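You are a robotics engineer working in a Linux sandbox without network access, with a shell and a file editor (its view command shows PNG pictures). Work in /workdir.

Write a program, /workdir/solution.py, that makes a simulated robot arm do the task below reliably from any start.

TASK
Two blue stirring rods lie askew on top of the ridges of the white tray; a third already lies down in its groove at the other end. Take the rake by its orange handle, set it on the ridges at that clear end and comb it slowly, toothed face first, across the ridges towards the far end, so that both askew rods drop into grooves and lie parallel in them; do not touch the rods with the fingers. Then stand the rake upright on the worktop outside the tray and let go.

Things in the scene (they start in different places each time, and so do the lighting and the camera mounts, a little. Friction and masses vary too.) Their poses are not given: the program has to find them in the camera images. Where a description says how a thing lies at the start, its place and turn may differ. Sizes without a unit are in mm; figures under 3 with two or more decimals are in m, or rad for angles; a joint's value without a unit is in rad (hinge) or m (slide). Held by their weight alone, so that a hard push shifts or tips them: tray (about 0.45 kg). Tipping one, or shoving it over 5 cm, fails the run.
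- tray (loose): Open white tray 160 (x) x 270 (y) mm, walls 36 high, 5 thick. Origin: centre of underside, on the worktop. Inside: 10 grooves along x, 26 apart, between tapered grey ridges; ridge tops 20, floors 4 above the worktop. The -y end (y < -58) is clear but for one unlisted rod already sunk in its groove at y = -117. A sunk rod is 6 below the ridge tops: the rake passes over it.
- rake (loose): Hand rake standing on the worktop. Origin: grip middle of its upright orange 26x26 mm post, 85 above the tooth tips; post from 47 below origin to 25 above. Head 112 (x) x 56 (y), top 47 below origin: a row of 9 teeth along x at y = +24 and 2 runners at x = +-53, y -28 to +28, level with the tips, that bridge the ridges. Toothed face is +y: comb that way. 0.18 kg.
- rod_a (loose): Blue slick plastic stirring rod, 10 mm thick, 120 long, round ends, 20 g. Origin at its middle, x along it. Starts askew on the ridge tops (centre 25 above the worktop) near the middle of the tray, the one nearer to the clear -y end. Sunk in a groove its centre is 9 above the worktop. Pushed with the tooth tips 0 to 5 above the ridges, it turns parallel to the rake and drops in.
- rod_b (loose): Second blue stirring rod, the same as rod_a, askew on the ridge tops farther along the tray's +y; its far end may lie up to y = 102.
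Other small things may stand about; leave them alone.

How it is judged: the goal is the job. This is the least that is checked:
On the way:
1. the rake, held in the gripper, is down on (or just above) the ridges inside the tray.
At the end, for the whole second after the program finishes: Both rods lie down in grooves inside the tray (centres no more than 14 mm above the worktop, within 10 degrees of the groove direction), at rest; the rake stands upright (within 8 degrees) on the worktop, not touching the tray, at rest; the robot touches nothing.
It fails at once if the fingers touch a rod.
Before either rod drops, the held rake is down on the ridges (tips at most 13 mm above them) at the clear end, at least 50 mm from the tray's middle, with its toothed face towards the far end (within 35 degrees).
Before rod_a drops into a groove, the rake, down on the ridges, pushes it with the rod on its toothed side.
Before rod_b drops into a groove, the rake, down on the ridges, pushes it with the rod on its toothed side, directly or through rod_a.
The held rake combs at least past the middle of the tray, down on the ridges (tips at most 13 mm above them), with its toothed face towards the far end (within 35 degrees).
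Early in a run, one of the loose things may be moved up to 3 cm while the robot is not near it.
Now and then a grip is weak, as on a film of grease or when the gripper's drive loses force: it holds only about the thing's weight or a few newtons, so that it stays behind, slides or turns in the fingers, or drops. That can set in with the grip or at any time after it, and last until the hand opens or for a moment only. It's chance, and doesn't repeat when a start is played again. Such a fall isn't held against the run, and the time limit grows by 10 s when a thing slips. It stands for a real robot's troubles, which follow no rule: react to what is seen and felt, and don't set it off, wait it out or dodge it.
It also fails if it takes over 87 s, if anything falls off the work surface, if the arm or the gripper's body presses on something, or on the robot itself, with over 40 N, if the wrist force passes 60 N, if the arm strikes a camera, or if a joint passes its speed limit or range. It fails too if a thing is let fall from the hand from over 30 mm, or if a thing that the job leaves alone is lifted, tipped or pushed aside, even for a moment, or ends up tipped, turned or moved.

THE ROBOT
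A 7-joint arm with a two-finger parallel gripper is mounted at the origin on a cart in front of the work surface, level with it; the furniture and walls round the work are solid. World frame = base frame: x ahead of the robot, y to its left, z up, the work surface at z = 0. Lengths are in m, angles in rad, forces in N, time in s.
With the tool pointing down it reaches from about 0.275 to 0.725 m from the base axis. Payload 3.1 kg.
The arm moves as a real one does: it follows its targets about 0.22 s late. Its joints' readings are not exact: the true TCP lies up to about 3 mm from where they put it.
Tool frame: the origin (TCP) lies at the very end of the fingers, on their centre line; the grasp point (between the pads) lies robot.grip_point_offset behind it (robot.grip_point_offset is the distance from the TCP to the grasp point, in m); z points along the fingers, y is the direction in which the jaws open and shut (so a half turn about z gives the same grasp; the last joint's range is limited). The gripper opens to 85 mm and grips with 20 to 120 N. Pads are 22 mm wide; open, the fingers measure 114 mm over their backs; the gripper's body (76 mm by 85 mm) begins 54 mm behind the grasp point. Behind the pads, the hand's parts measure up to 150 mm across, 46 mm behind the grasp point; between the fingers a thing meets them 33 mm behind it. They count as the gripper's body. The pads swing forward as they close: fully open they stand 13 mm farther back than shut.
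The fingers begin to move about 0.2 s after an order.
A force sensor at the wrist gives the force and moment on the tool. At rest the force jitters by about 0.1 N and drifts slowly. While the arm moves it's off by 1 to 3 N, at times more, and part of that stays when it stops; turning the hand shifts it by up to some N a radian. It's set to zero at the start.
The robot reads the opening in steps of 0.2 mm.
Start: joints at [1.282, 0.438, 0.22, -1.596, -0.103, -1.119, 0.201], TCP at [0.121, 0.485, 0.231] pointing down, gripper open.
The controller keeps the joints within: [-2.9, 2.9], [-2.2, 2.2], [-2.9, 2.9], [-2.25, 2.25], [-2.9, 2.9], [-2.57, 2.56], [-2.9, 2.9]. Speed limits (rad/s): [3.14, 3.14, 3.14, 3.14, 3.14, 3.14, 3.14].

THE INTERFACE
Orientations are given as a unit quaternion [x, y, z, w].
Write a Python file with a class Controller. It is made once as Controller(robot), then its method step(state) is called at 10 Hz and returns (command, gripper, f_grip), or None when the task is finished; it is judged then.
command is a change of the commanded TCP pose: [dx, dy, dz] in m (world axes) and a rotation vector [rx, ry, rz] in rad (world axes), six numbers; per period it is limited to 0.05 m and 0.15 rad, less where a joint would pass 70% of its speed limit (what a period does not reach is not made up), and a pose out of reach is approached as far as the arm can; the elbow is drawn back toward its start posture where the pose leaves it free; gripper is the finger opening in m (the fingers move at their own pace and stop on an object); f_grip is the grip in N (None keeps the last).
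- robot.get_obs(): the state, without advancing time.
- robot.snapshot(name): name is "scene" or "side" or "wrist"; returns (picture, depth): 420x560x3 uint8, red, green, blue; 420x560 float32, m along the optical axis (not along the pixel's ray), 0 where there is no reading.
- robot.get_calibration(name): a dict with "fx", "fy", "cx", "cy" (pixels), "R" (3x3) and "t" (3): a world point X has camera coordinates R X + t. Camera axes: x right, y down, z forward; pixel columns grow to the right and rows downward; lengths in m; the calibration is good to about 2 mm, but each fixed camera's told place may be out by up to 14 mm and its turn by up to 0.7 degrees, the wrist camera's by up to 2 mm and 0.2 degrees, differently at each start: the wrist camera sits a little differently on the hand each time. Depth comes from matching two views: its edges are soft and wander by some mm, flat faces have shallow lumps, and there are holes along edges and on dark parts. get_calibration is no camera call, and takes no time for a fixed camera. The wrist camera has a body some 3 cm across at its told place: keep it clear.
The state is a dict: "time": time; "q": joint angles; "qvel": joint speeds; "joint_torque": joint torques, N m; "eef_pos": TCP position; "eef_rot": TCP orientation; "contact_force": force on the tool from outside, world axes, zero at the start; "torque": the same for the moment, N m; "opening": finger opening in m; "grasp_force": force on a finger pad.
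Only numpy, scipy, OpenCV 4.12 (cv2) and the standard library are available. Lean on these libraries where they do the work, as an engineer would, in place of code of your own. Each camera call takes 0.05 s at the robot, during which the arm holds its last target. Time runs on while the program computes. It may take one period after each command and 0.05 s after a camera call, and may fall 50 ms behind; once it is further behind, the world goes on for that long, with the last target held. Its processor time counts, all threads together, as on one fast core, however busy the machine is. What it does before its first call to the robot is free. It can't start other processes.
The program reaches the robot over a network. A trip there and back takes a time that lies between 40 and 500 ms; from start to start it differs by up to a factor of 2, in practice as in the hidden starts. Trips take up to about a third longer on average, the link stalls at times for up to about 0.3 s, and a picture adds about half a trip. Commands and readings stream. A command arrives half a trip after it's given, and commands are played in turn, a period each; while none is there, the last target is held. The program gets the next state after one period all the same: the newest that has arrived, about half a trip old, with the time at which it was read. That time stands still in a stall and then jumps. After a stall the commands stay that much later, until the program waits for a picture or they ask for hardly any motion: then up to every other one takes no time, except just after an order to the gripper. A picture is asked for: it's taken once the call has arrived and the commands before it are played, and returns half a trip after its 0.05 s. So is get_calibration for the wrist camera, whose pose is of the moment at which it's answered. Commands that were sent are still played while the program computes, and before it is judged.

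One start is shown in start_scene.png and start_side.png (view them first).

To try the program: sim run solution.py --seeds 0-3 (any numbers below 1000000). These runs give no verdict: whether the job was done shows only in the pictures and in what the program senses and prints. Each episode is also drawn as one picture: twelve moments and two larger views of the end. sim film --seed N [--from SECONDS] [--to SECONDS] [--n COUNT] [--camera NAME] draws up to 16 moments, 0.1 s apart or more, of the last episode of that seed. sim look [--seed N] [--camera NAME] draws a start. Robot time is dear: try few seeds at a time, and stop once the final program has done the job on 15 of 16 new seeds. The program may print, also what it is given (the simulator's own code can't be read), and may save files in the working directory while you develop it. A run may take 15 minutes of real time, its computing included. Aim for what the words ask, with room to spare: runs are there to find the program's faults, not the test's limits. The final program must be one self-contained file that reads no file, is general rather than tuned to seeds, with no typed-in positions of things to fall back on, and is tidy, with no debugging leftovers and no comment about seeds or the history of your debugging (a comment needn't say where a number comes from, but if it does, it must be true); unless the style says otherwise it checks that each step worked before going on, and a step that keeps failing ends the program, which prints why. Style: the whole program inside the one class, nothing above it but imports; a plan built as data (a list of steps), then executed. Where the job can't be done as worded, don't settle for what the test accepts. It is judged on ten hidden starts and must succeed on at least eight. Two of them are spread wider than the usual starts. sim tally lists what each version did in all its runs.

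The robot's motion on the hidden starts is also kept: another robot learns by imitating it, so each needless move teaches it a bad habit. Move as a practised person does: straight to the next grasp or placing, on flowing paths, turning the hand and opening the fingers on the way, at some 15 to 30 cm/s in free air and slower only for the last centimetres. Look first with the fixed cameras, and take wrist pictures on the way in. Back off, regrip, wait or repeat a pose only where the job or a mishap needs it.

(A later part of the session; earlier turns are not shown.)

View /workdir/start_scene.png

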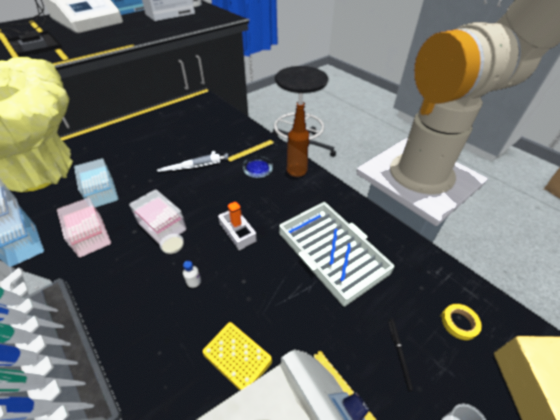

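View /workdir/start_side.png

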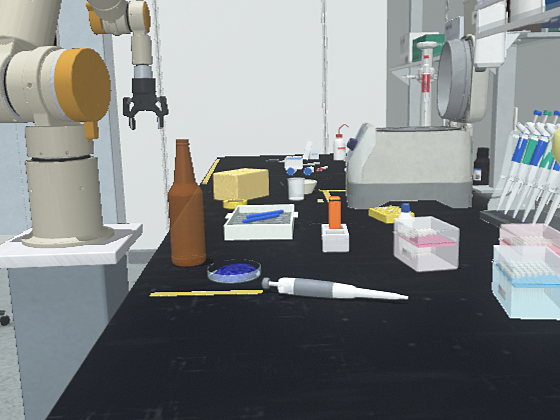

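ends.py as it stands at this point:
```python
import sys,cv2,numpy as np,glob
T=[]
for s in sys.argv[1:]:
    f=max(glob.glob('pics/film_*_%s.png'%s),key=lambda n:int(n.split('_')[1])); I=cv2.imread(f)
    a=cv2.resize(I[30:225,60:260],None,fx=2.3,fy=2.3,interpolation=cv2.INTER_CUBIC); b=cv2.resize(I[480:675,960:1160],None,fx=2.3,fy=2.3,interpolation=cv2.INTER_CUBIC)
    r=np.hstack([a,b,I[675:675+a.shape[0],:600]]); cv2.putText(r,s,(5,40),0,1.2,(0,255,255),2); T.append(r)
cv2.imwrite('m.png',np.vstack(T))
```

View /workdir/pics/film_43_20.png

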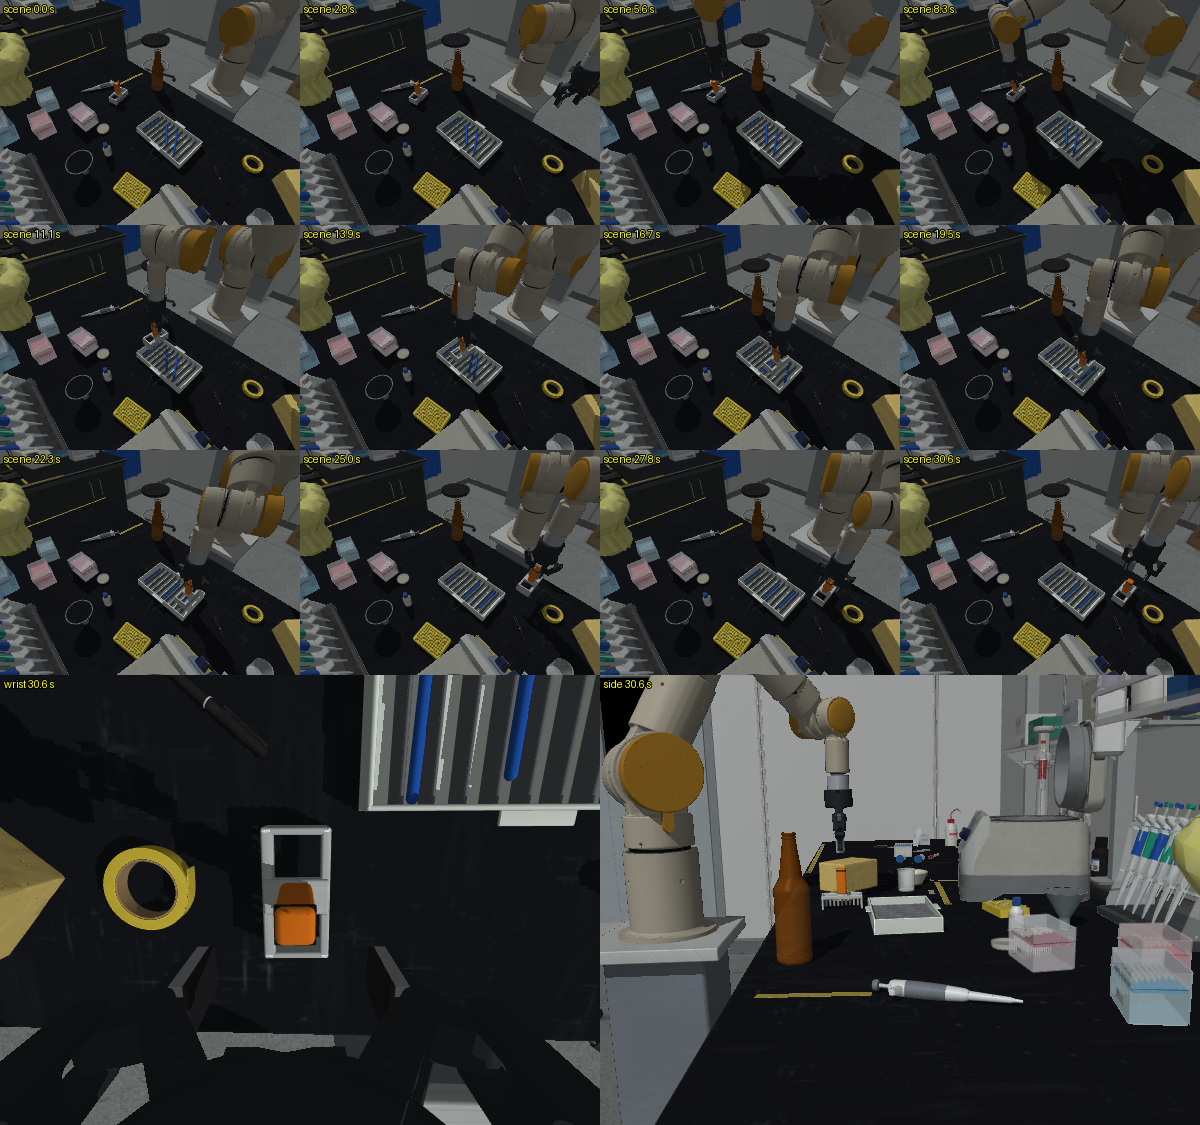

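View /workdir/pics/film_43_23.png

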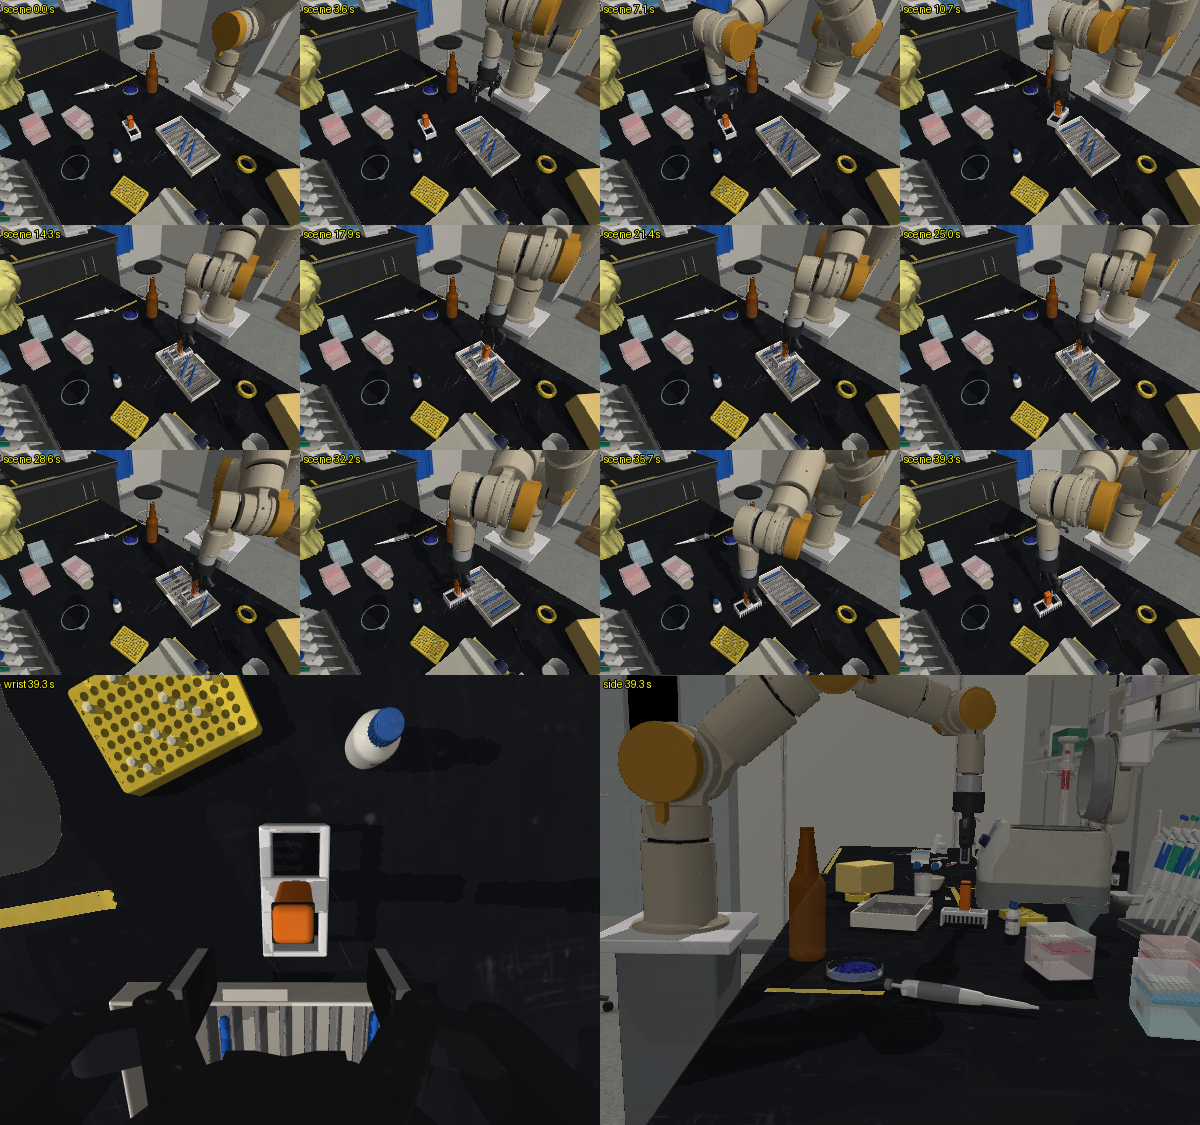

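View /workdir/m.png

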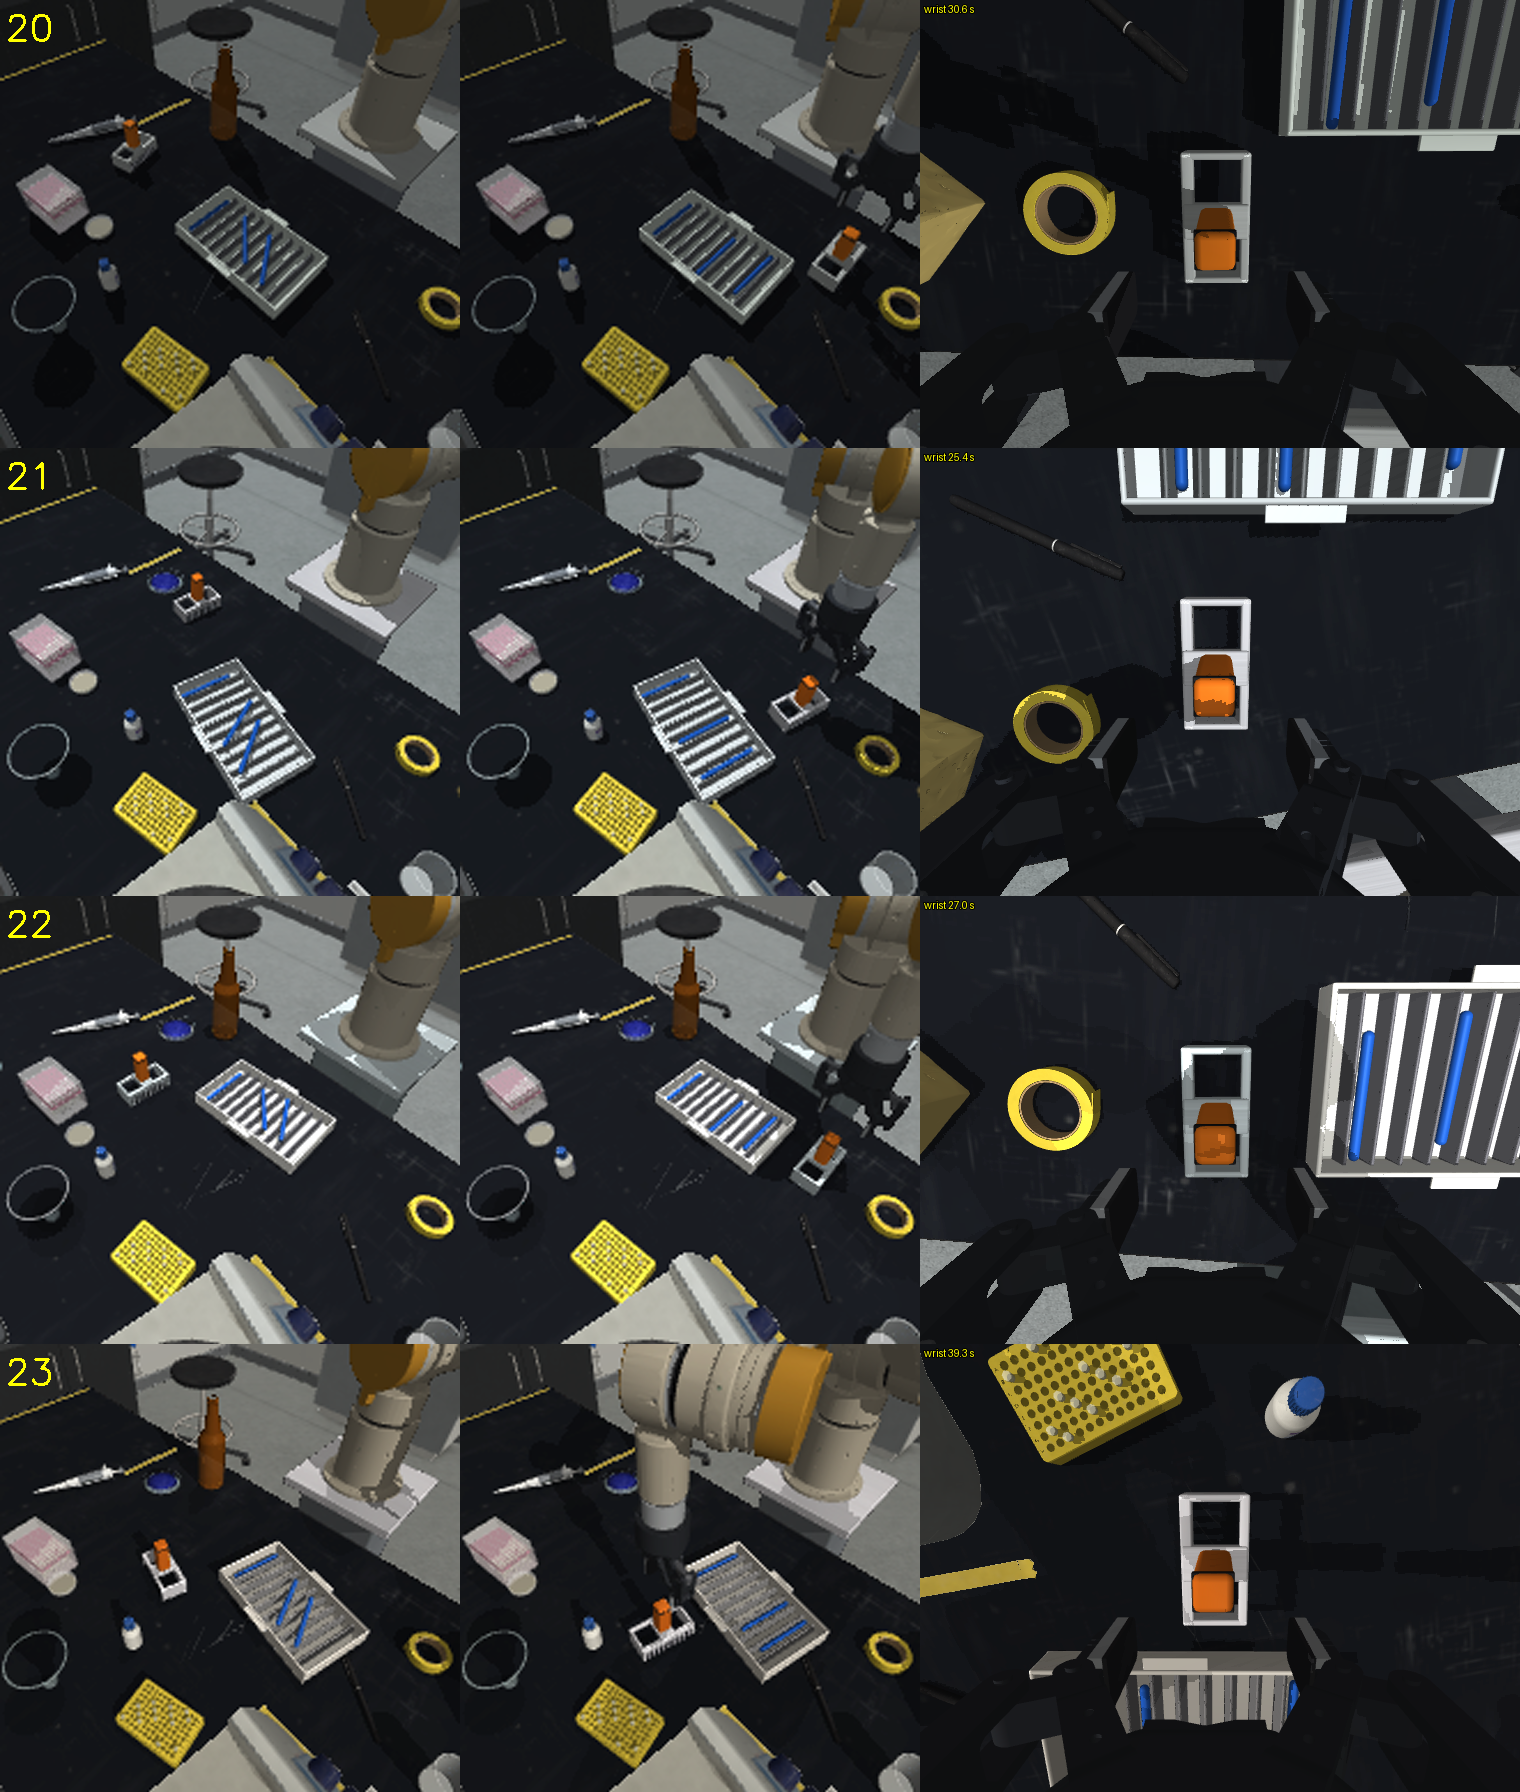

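```bash
cd /workdir && sim run solution.py --seeds 24-27 && python3 ends.py 24 25 26 27
```

View /workdir/m.png

```text
seed 24: ran (29.49 s, 0.6 s of it while the program computed)
  peaks (forces smoothed over 0.04 s; joint_speed as a share of its limit): {'wrist_N': 2.44, 'joint_speed': 0.46}
  printed:
    Done: the rods lie in grooves and the rake stands on the worktop.
seed 25: ran (25.66 s, 0.66 s of it while the program computed)
  peaks (forces smoothed over 0.04 s; joint_speed as a share of its limit): {'wrist_N': 8.15, 'joint_speed': 0.41}
  printed:
    Done: the rods lie in grooves and the rake stands on the worktop.
seed 26: ran (26.08 s, 0.59 s of it while the program computed)
  peaks (forces smoothed over 0.04 s; joint_speed as a share of its limit): {'wrist_N': 3.54, 'joint_speed': 0.33}
  printed:
    Done: the rods lie in grooves and the rake stands on the worktop.
seed 27: ran (26.64 s, 0.68 s of it while the program computed)
  peaks (forces smoothed over 0.04 s; joint_speed as a share of its limit): {'wrist_N': 10.14, 'joint_speed': 0.42}
  printed:
    Done: the rods lie in grooves and the rake stands on the worktop.
seed 24 drawn, picture: /workdir/pics/film_47_24.png
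seed 25 drawn, picture: /workdir/pics/film_47_25.png
seed 26 drawn, picture: /workdir/pics/film_47_26.png
seed 27 drawn, picture: /workdir/pics/film_47_27.png
4 run
```

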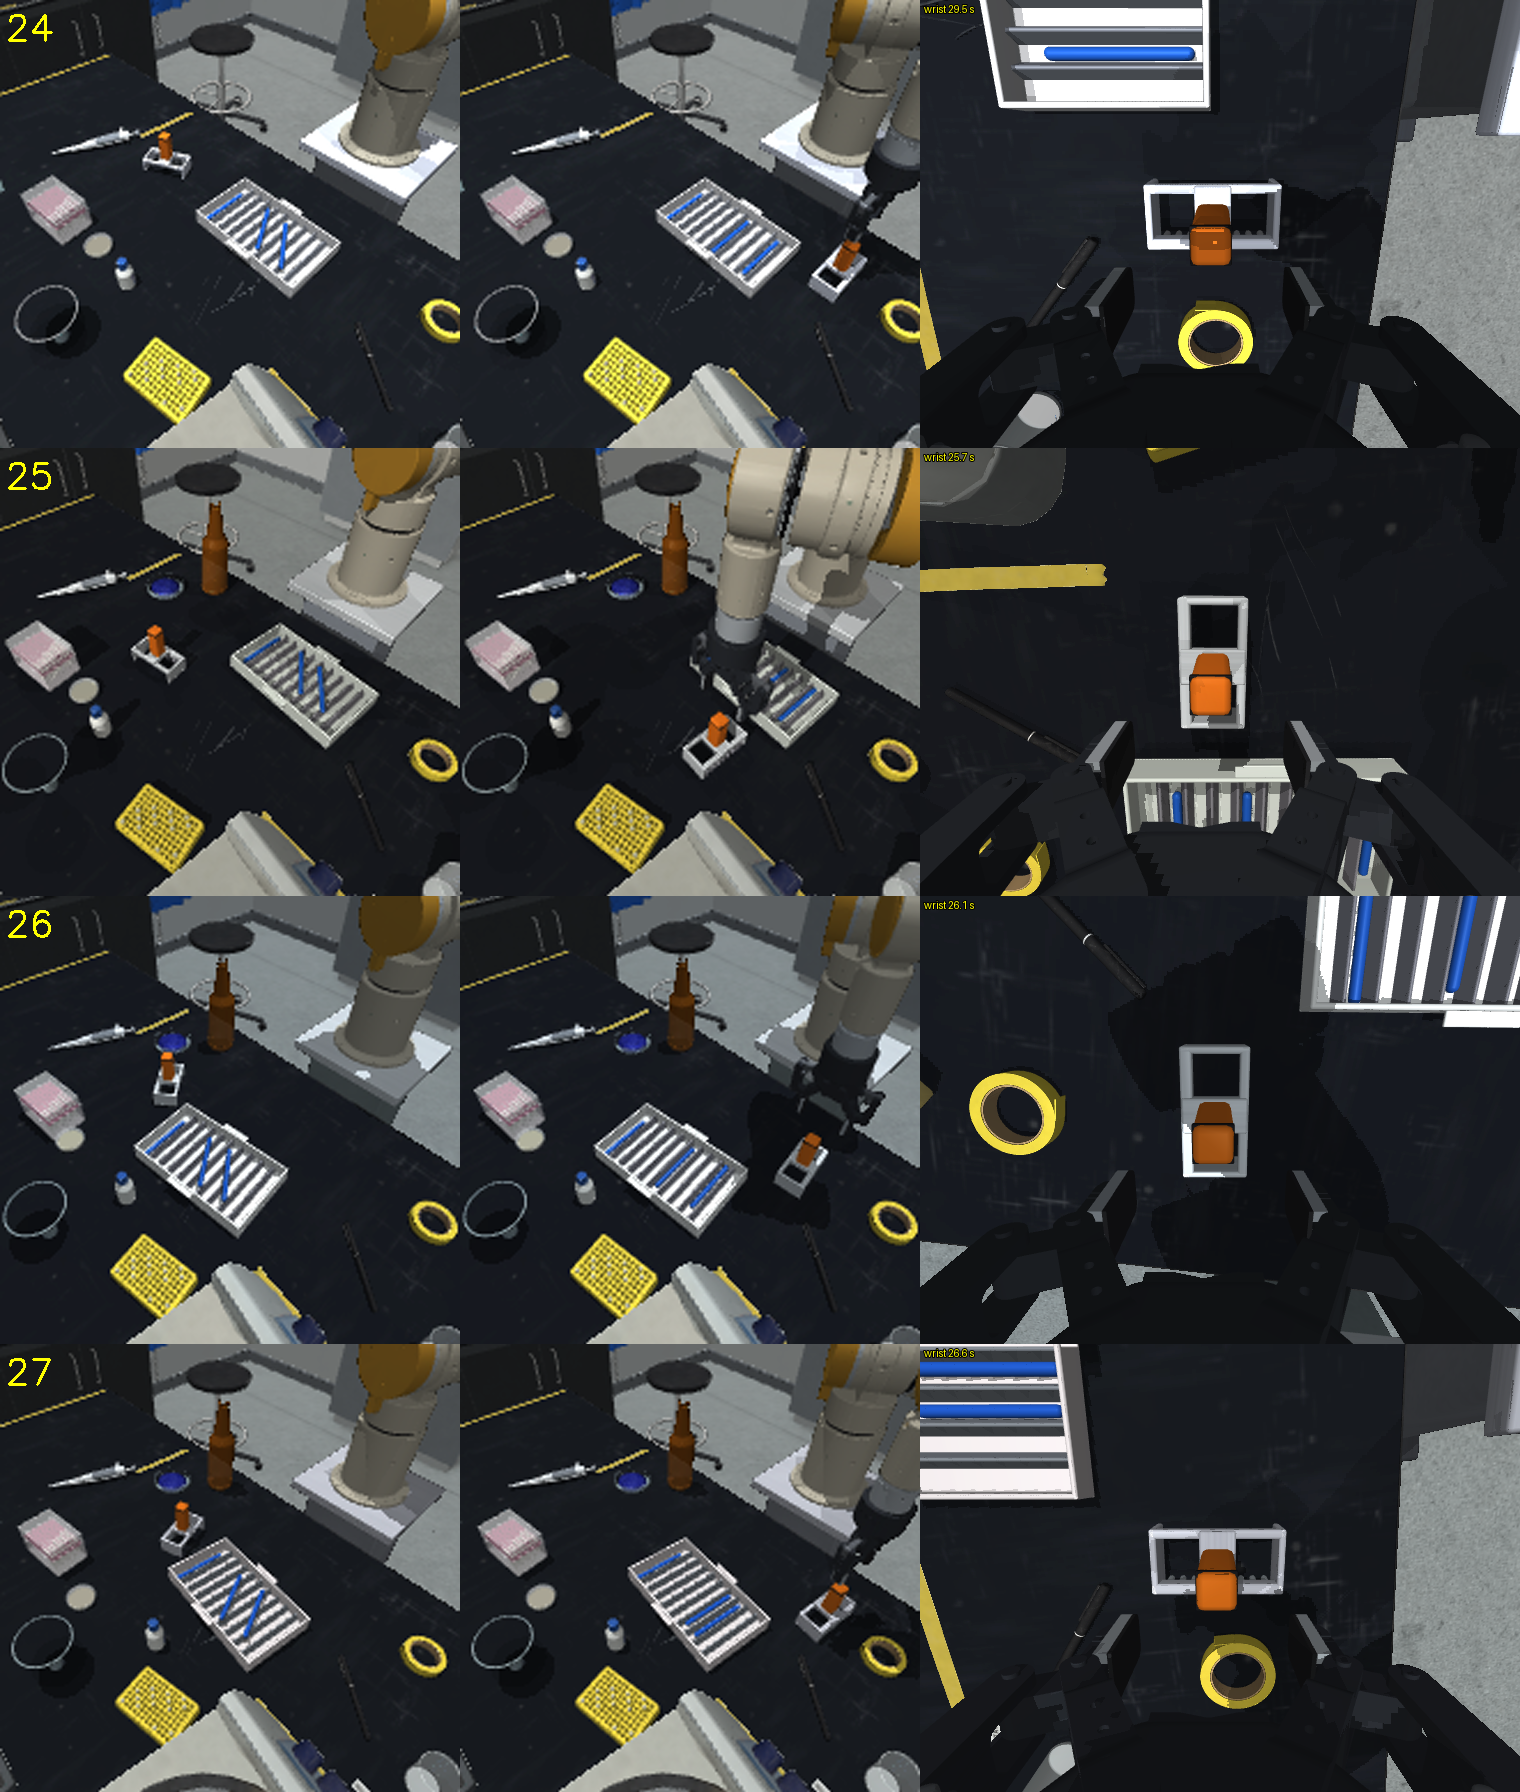

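```bash
cd /workdir && sim run solution.py --seeds 28-31 && python3 ends.py 28 29 30 31
```

View /workdir/m.png

```text
seed 28: ran (26.05 s, 0.61 s of it while the program computed)
  peaks (forces smoothed over 0.04 s; joint_speed as a share of its limit): {'wrist_N': 7.79, 'joint_speed': 0.29}
  printed:
    Done: the rods lie in grooves and the rake stands on the worktop.
seed 29: ran (26.29 s, 0.59 s of it while the program computed)
  peaks (forces smoothed over 0.04 s; joint_speed as a share of its limit): {'wrist_N': 10.79, 'joint_speed': 0.36}
  printed:
    Done: the rods lie in grooves and the rake stands on the worktop.
seed 30: ran (25.55 s, 0.67 s of it while the program computed)
  peaks (forces smoothed over 0.04 s; joint_speed as a share of its limit): {'wrist_N': 11.3, 'joint_speed': 0.22}
  printed:
    Done: the rods lie in grooves and the rake stands on the worktop.
seed 31: ran (28.01 s, 0.53 s of it while the program computed)
  peaks (forces smoothed over 0.04 s; joint_speed as a share of its limit): {'wrist_N': 2.79, 'joint_speed': 0.33}
  printed:
    Done: the rods lie in grooves and the rake stands on the worktop.
seed 28 drawn, picture: /workdir/pics/film_51_28.png
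seed 29 drawn, picture: /workdir/pics/film_51_29.png
seed 30 drawn, picture: /workdir/pics/film_51_30.png
seed 31 drawn, picture: /workdir/pics/film_51_31.png
4 run
```

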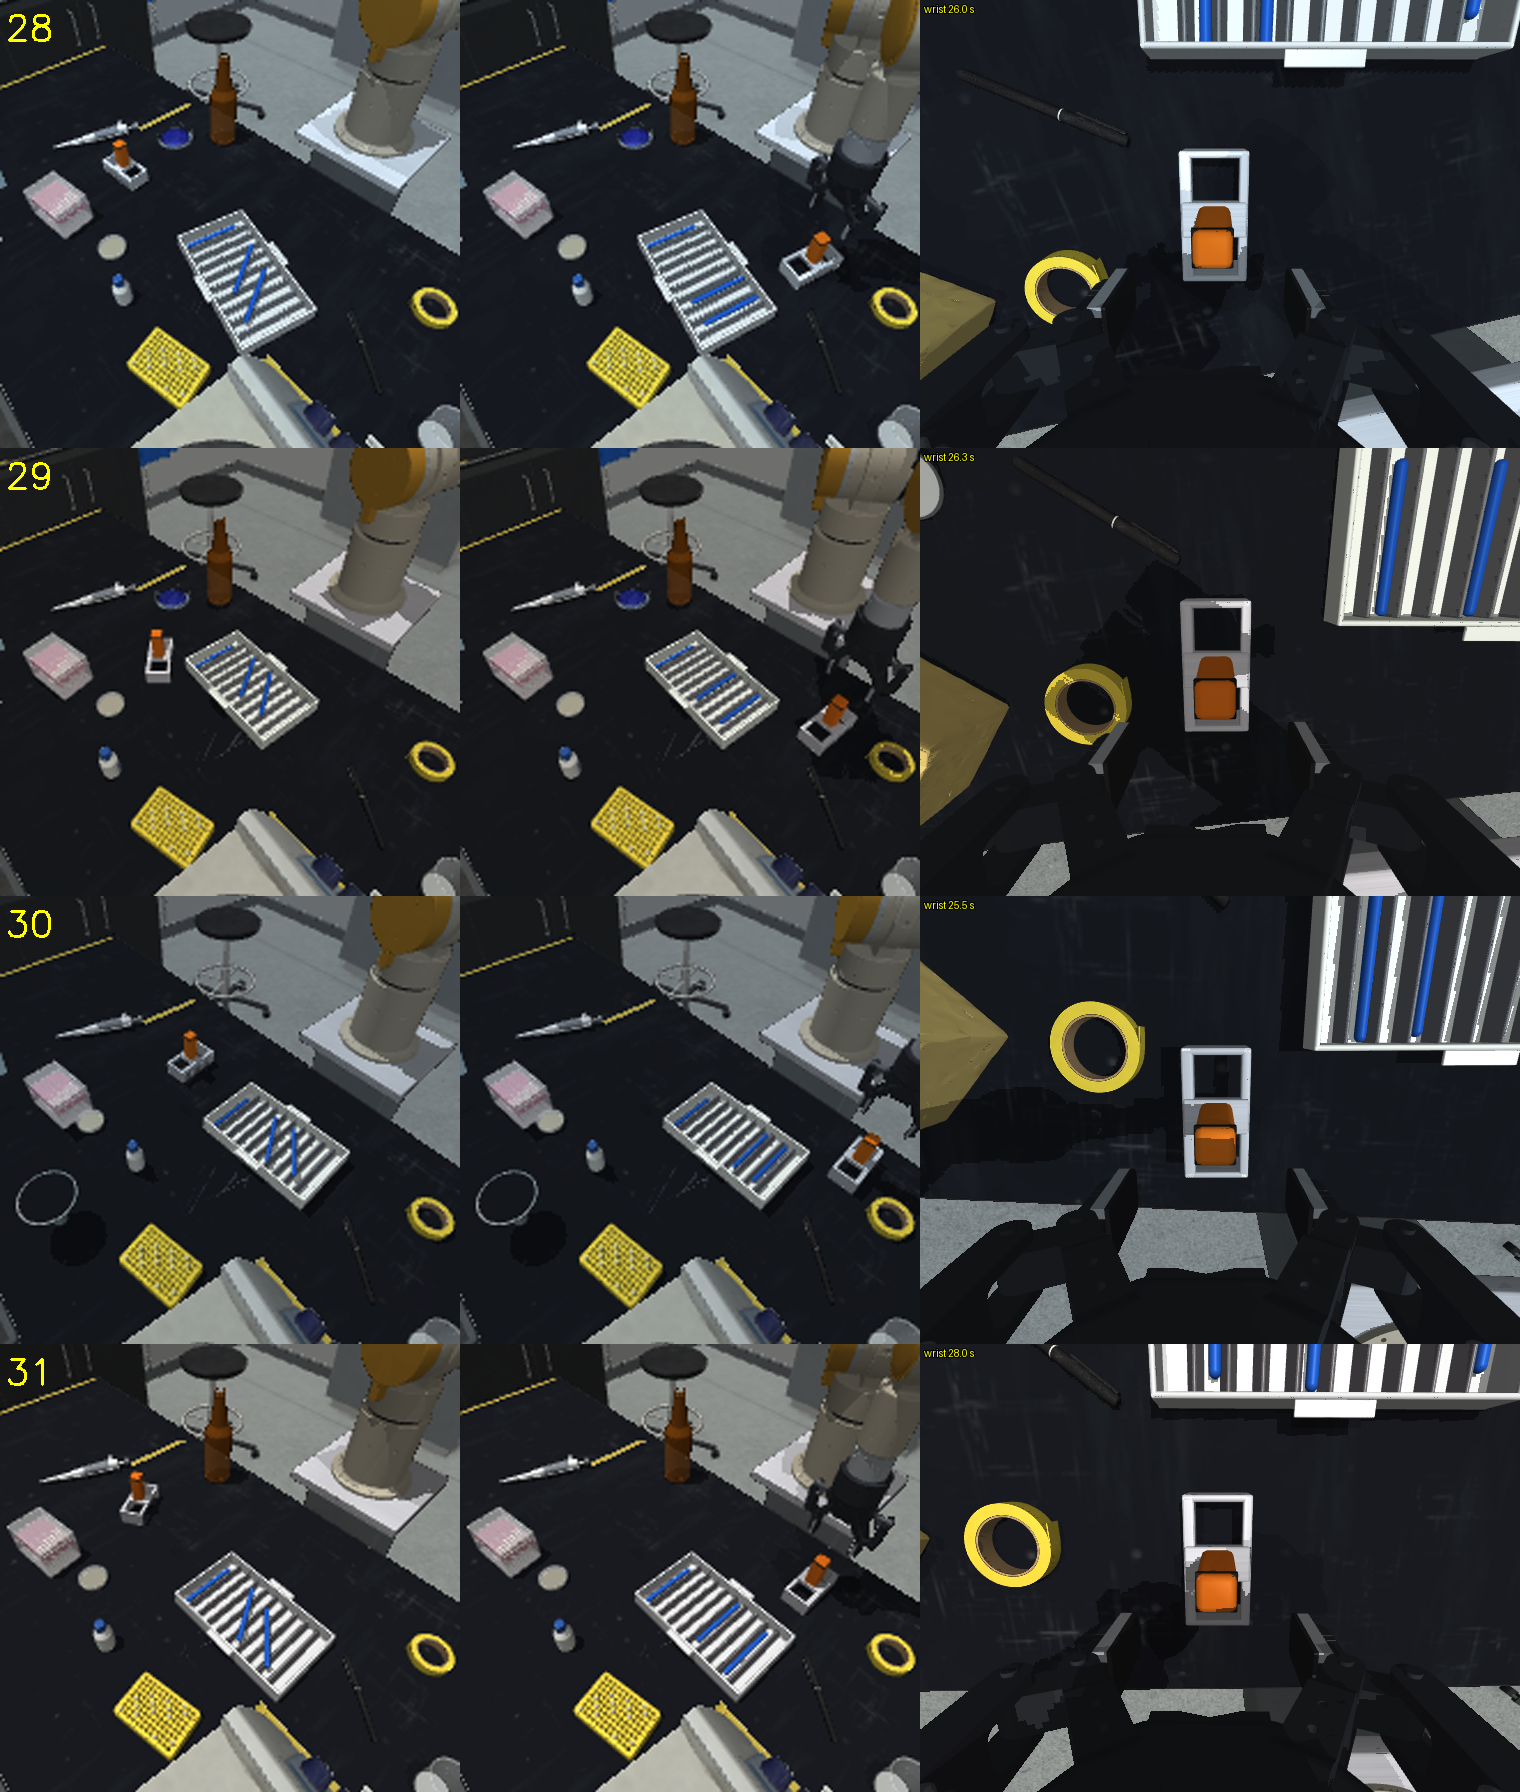

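```bash
cd /workdir && sim run solution.py --seeds 32-35 && python3 ends.py 32 33 34 35; sim tally | tail -25; md5sum solution.py; grep -n "DBG\|seed\|dbg" solution.py; wc -l solution.py
```

View /workdir/m.png

```text
seed 32: ran (29.29 s, 0.69 s of it while the program computed)
  peaks (forces smoothed over 0.04 s; joint_speed as a share of its limit): {'wrist_N': 7.8, 'joint_speed': 0.47}
  printed:
    Done: the rods lie in grooves and the rake stands on the worktop.
seed 33: ran (30.37 s, 0.65 s of it while the program computed)
  peaks (forces smoothed over 0.04 s; joint_speed as a share of its limit): {'wrist_N': 4.95, 'joint_speed': 0.43}
  printed:
    Done: the rods lie in grooves and the rake stands on the worktop.
seed 34: ran (27.7 s, 0.47 s of it while the program computed)
  peaks (forces smoothed over 0.04 s; joint_speed as a share of its limit): {'wrist_N': 7.57, 'joint_speed': 0.23}
  printed:
    Done: the rods lie in grooves and the rake stands on the worktop.
seed 35: ran (34.98 s, 0.78 s of it while the program computed)
  peaks (forces smoothed over 0.04 s; joint_speed as a share of its limit): {'wrist_N': 5.53, 'joint_speed': 0.27}
  printed:
    7.8 s, carry_to_tray: the rake has left the fingers
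    20.5 s, comb: the rake has caught on something
    Done: the rods lie in grooves and the rake stands on the worktop.
seed 32 drawn, picture: /workdir/pics/film_55_32.png
seed 33 drawn, picture: /workdir/pics/film_55_33.png
seed 34 drawn, picture: /workdir/pics/film_55_34.png
seed 35 drawn, picture: /workdir/pics/film_55_35.png
4 run
versions 1-1: 6 runs
version 2, probe2.py: 1 runs, on seeds 0; peak wrist force 1 N, highest fall 0 mm, largest shift of a thing to be left alone 0 mm
version 3, dev.py: 1 runs, on seeds 0; peak wrist force 60 N, highest fall 0 mm, largest shift of a thing to be left alone 0 mm
version 4, dev.py: 1 runs, on seeds 0; peak wrist force 23 N, highest fall 3 mm, largest shift of a thing to be left alone 2 mm
version 5, dev.py: 4 runs, on seeds 0-3; peak wrist force 36 N, highest fall 5 mm, largest shift of a thing to be left alone 16 mm
version 6, dev.py: 4 runs, on seeds 0,4-6; peak wrist force 10 N, highest fall 4 mm, largest shift of a thing to be left alone 24 mm
version 7, dev.py: 6 runs, on seeds 5,7-11; peak wrist force 39 N, highest fall 8 mm, largest shift of a thing to be left alone 54 mm
version 8, dev.py: 3 runs, on seeds 5,9-10; peak wrist force 13 N, highest fall 3 mm, largest shift of a thing to be left alone 15 mm
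version 9, dev.py: 3 runs, on seeds 0,9-10; peak wrist force 20 N, highest fall 3 mm, largest shift of a thing to be left alone 0 mm
version 10, dev.py: 4 runs, on seeds 1-2,7-8; peak wrist force 20 N, highest fall 41 mm, largest shift of a thing to be left alone 9 mm
version 11, dev.py: 3 runs, on seeds 12-14; peak wrist force 12 N, highest fall 3 mm, largest shift of a thing to be left alone 14 mm
version 12, dev.py: 3 runs, on seeds 9-10,12; peak wrist force 14 N, highest fall 4 mm, largest shift of a thing to be left alone 0 mm
version 13, solution.py as it stands: 16 runs, on seeds 20-35; peak wrist force 16 N, highest fall 10 mm, largest shift of a thing to be left alone 15 mm
4061040482299facd10fe521acfeea3a  solution.py
851 solution.py
```

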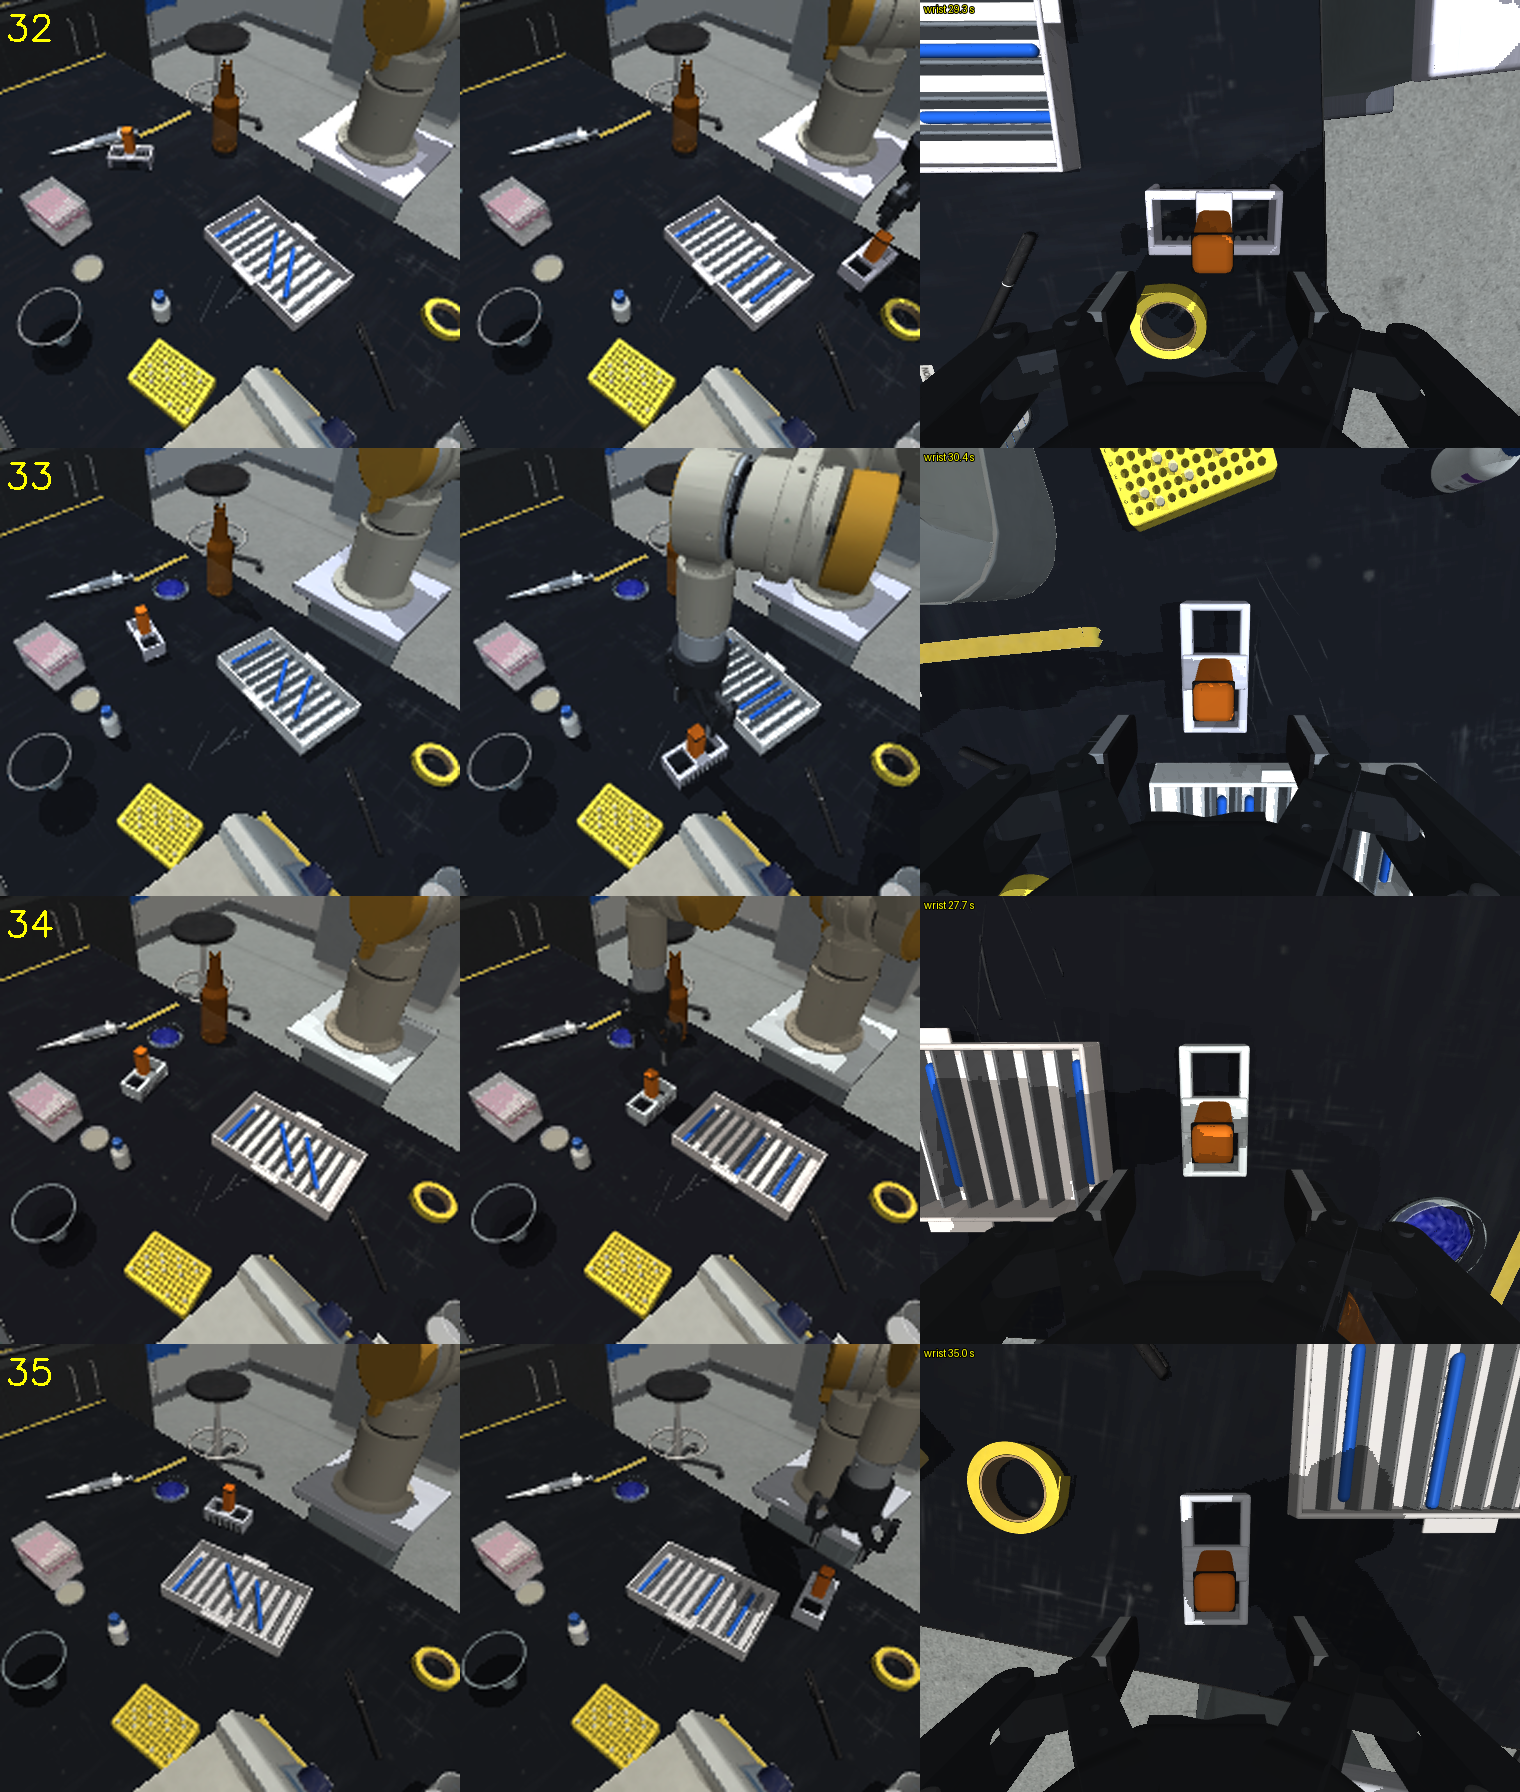

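```bash
cd /workdir && sim film --seed 35 --from 19.2 --to 22.2 --n 16 --camera wrist; sim film --seed 20 --from 16.4 --to 19.4 --n 16 --camera wrist; sim film --seed 35 --from 6.5 --to 9.5 --n 8 --camera side; sim tally --help 2>&1 | head -20
```

```text
picture: /workdir/pics/part_11_35.png
picture: /workdir/pics/part_12_20.png
picture: /workdir/pics/part_13_35.png
usage: sim tally [-h] [program]

positional arguments:
  program

options:
  -h, --help  show this help message and exit
```

View /workdir/pics/part_11_35.png

View /workdir/pics/part_12_20.png

View /workdir/pics/part_13_35.png

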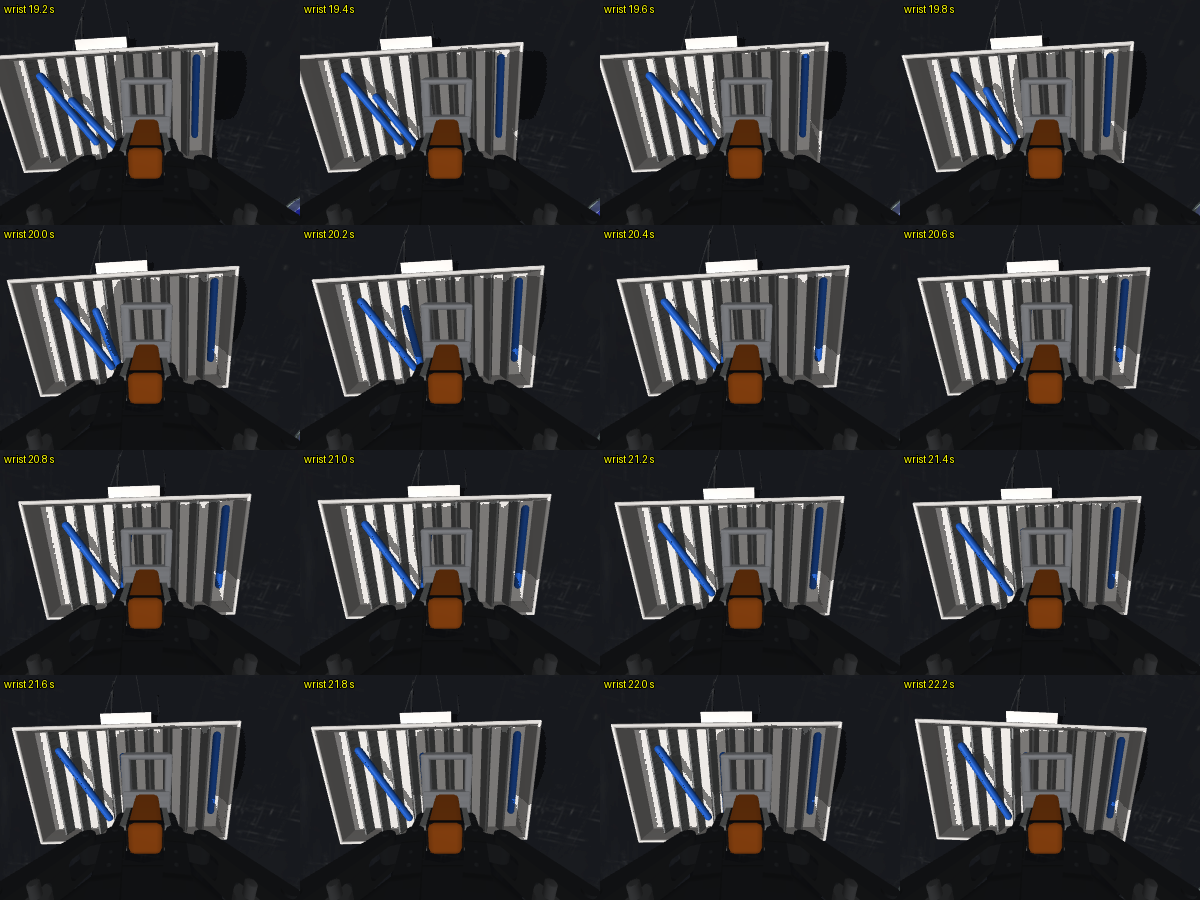

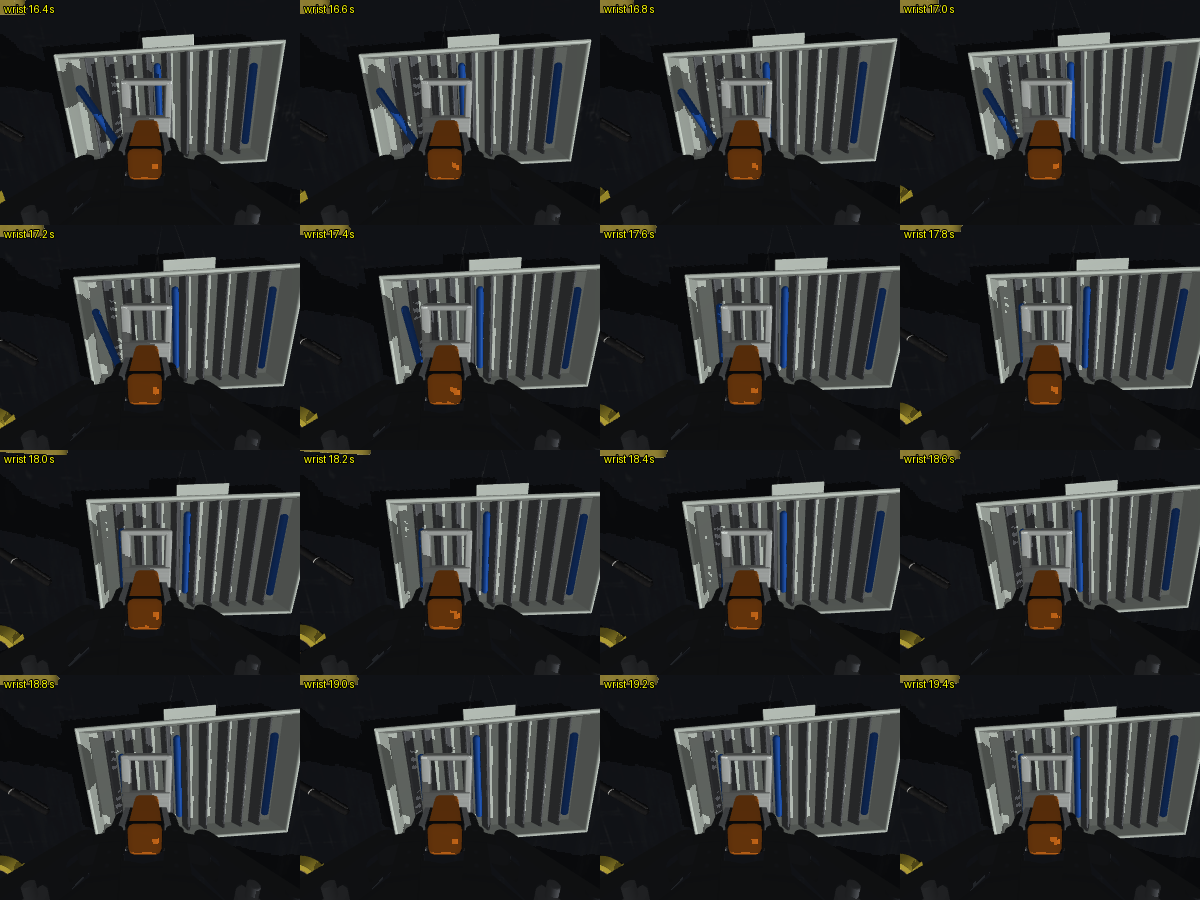

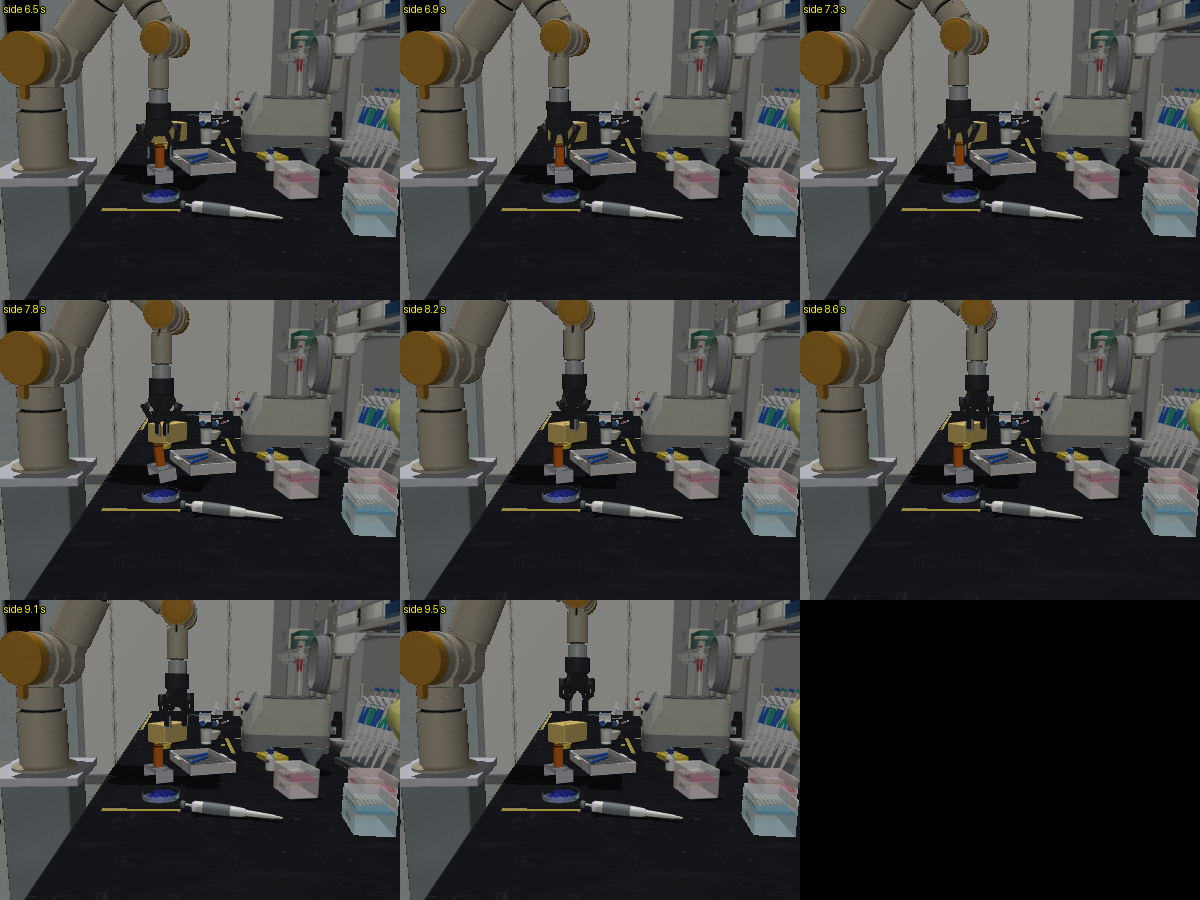

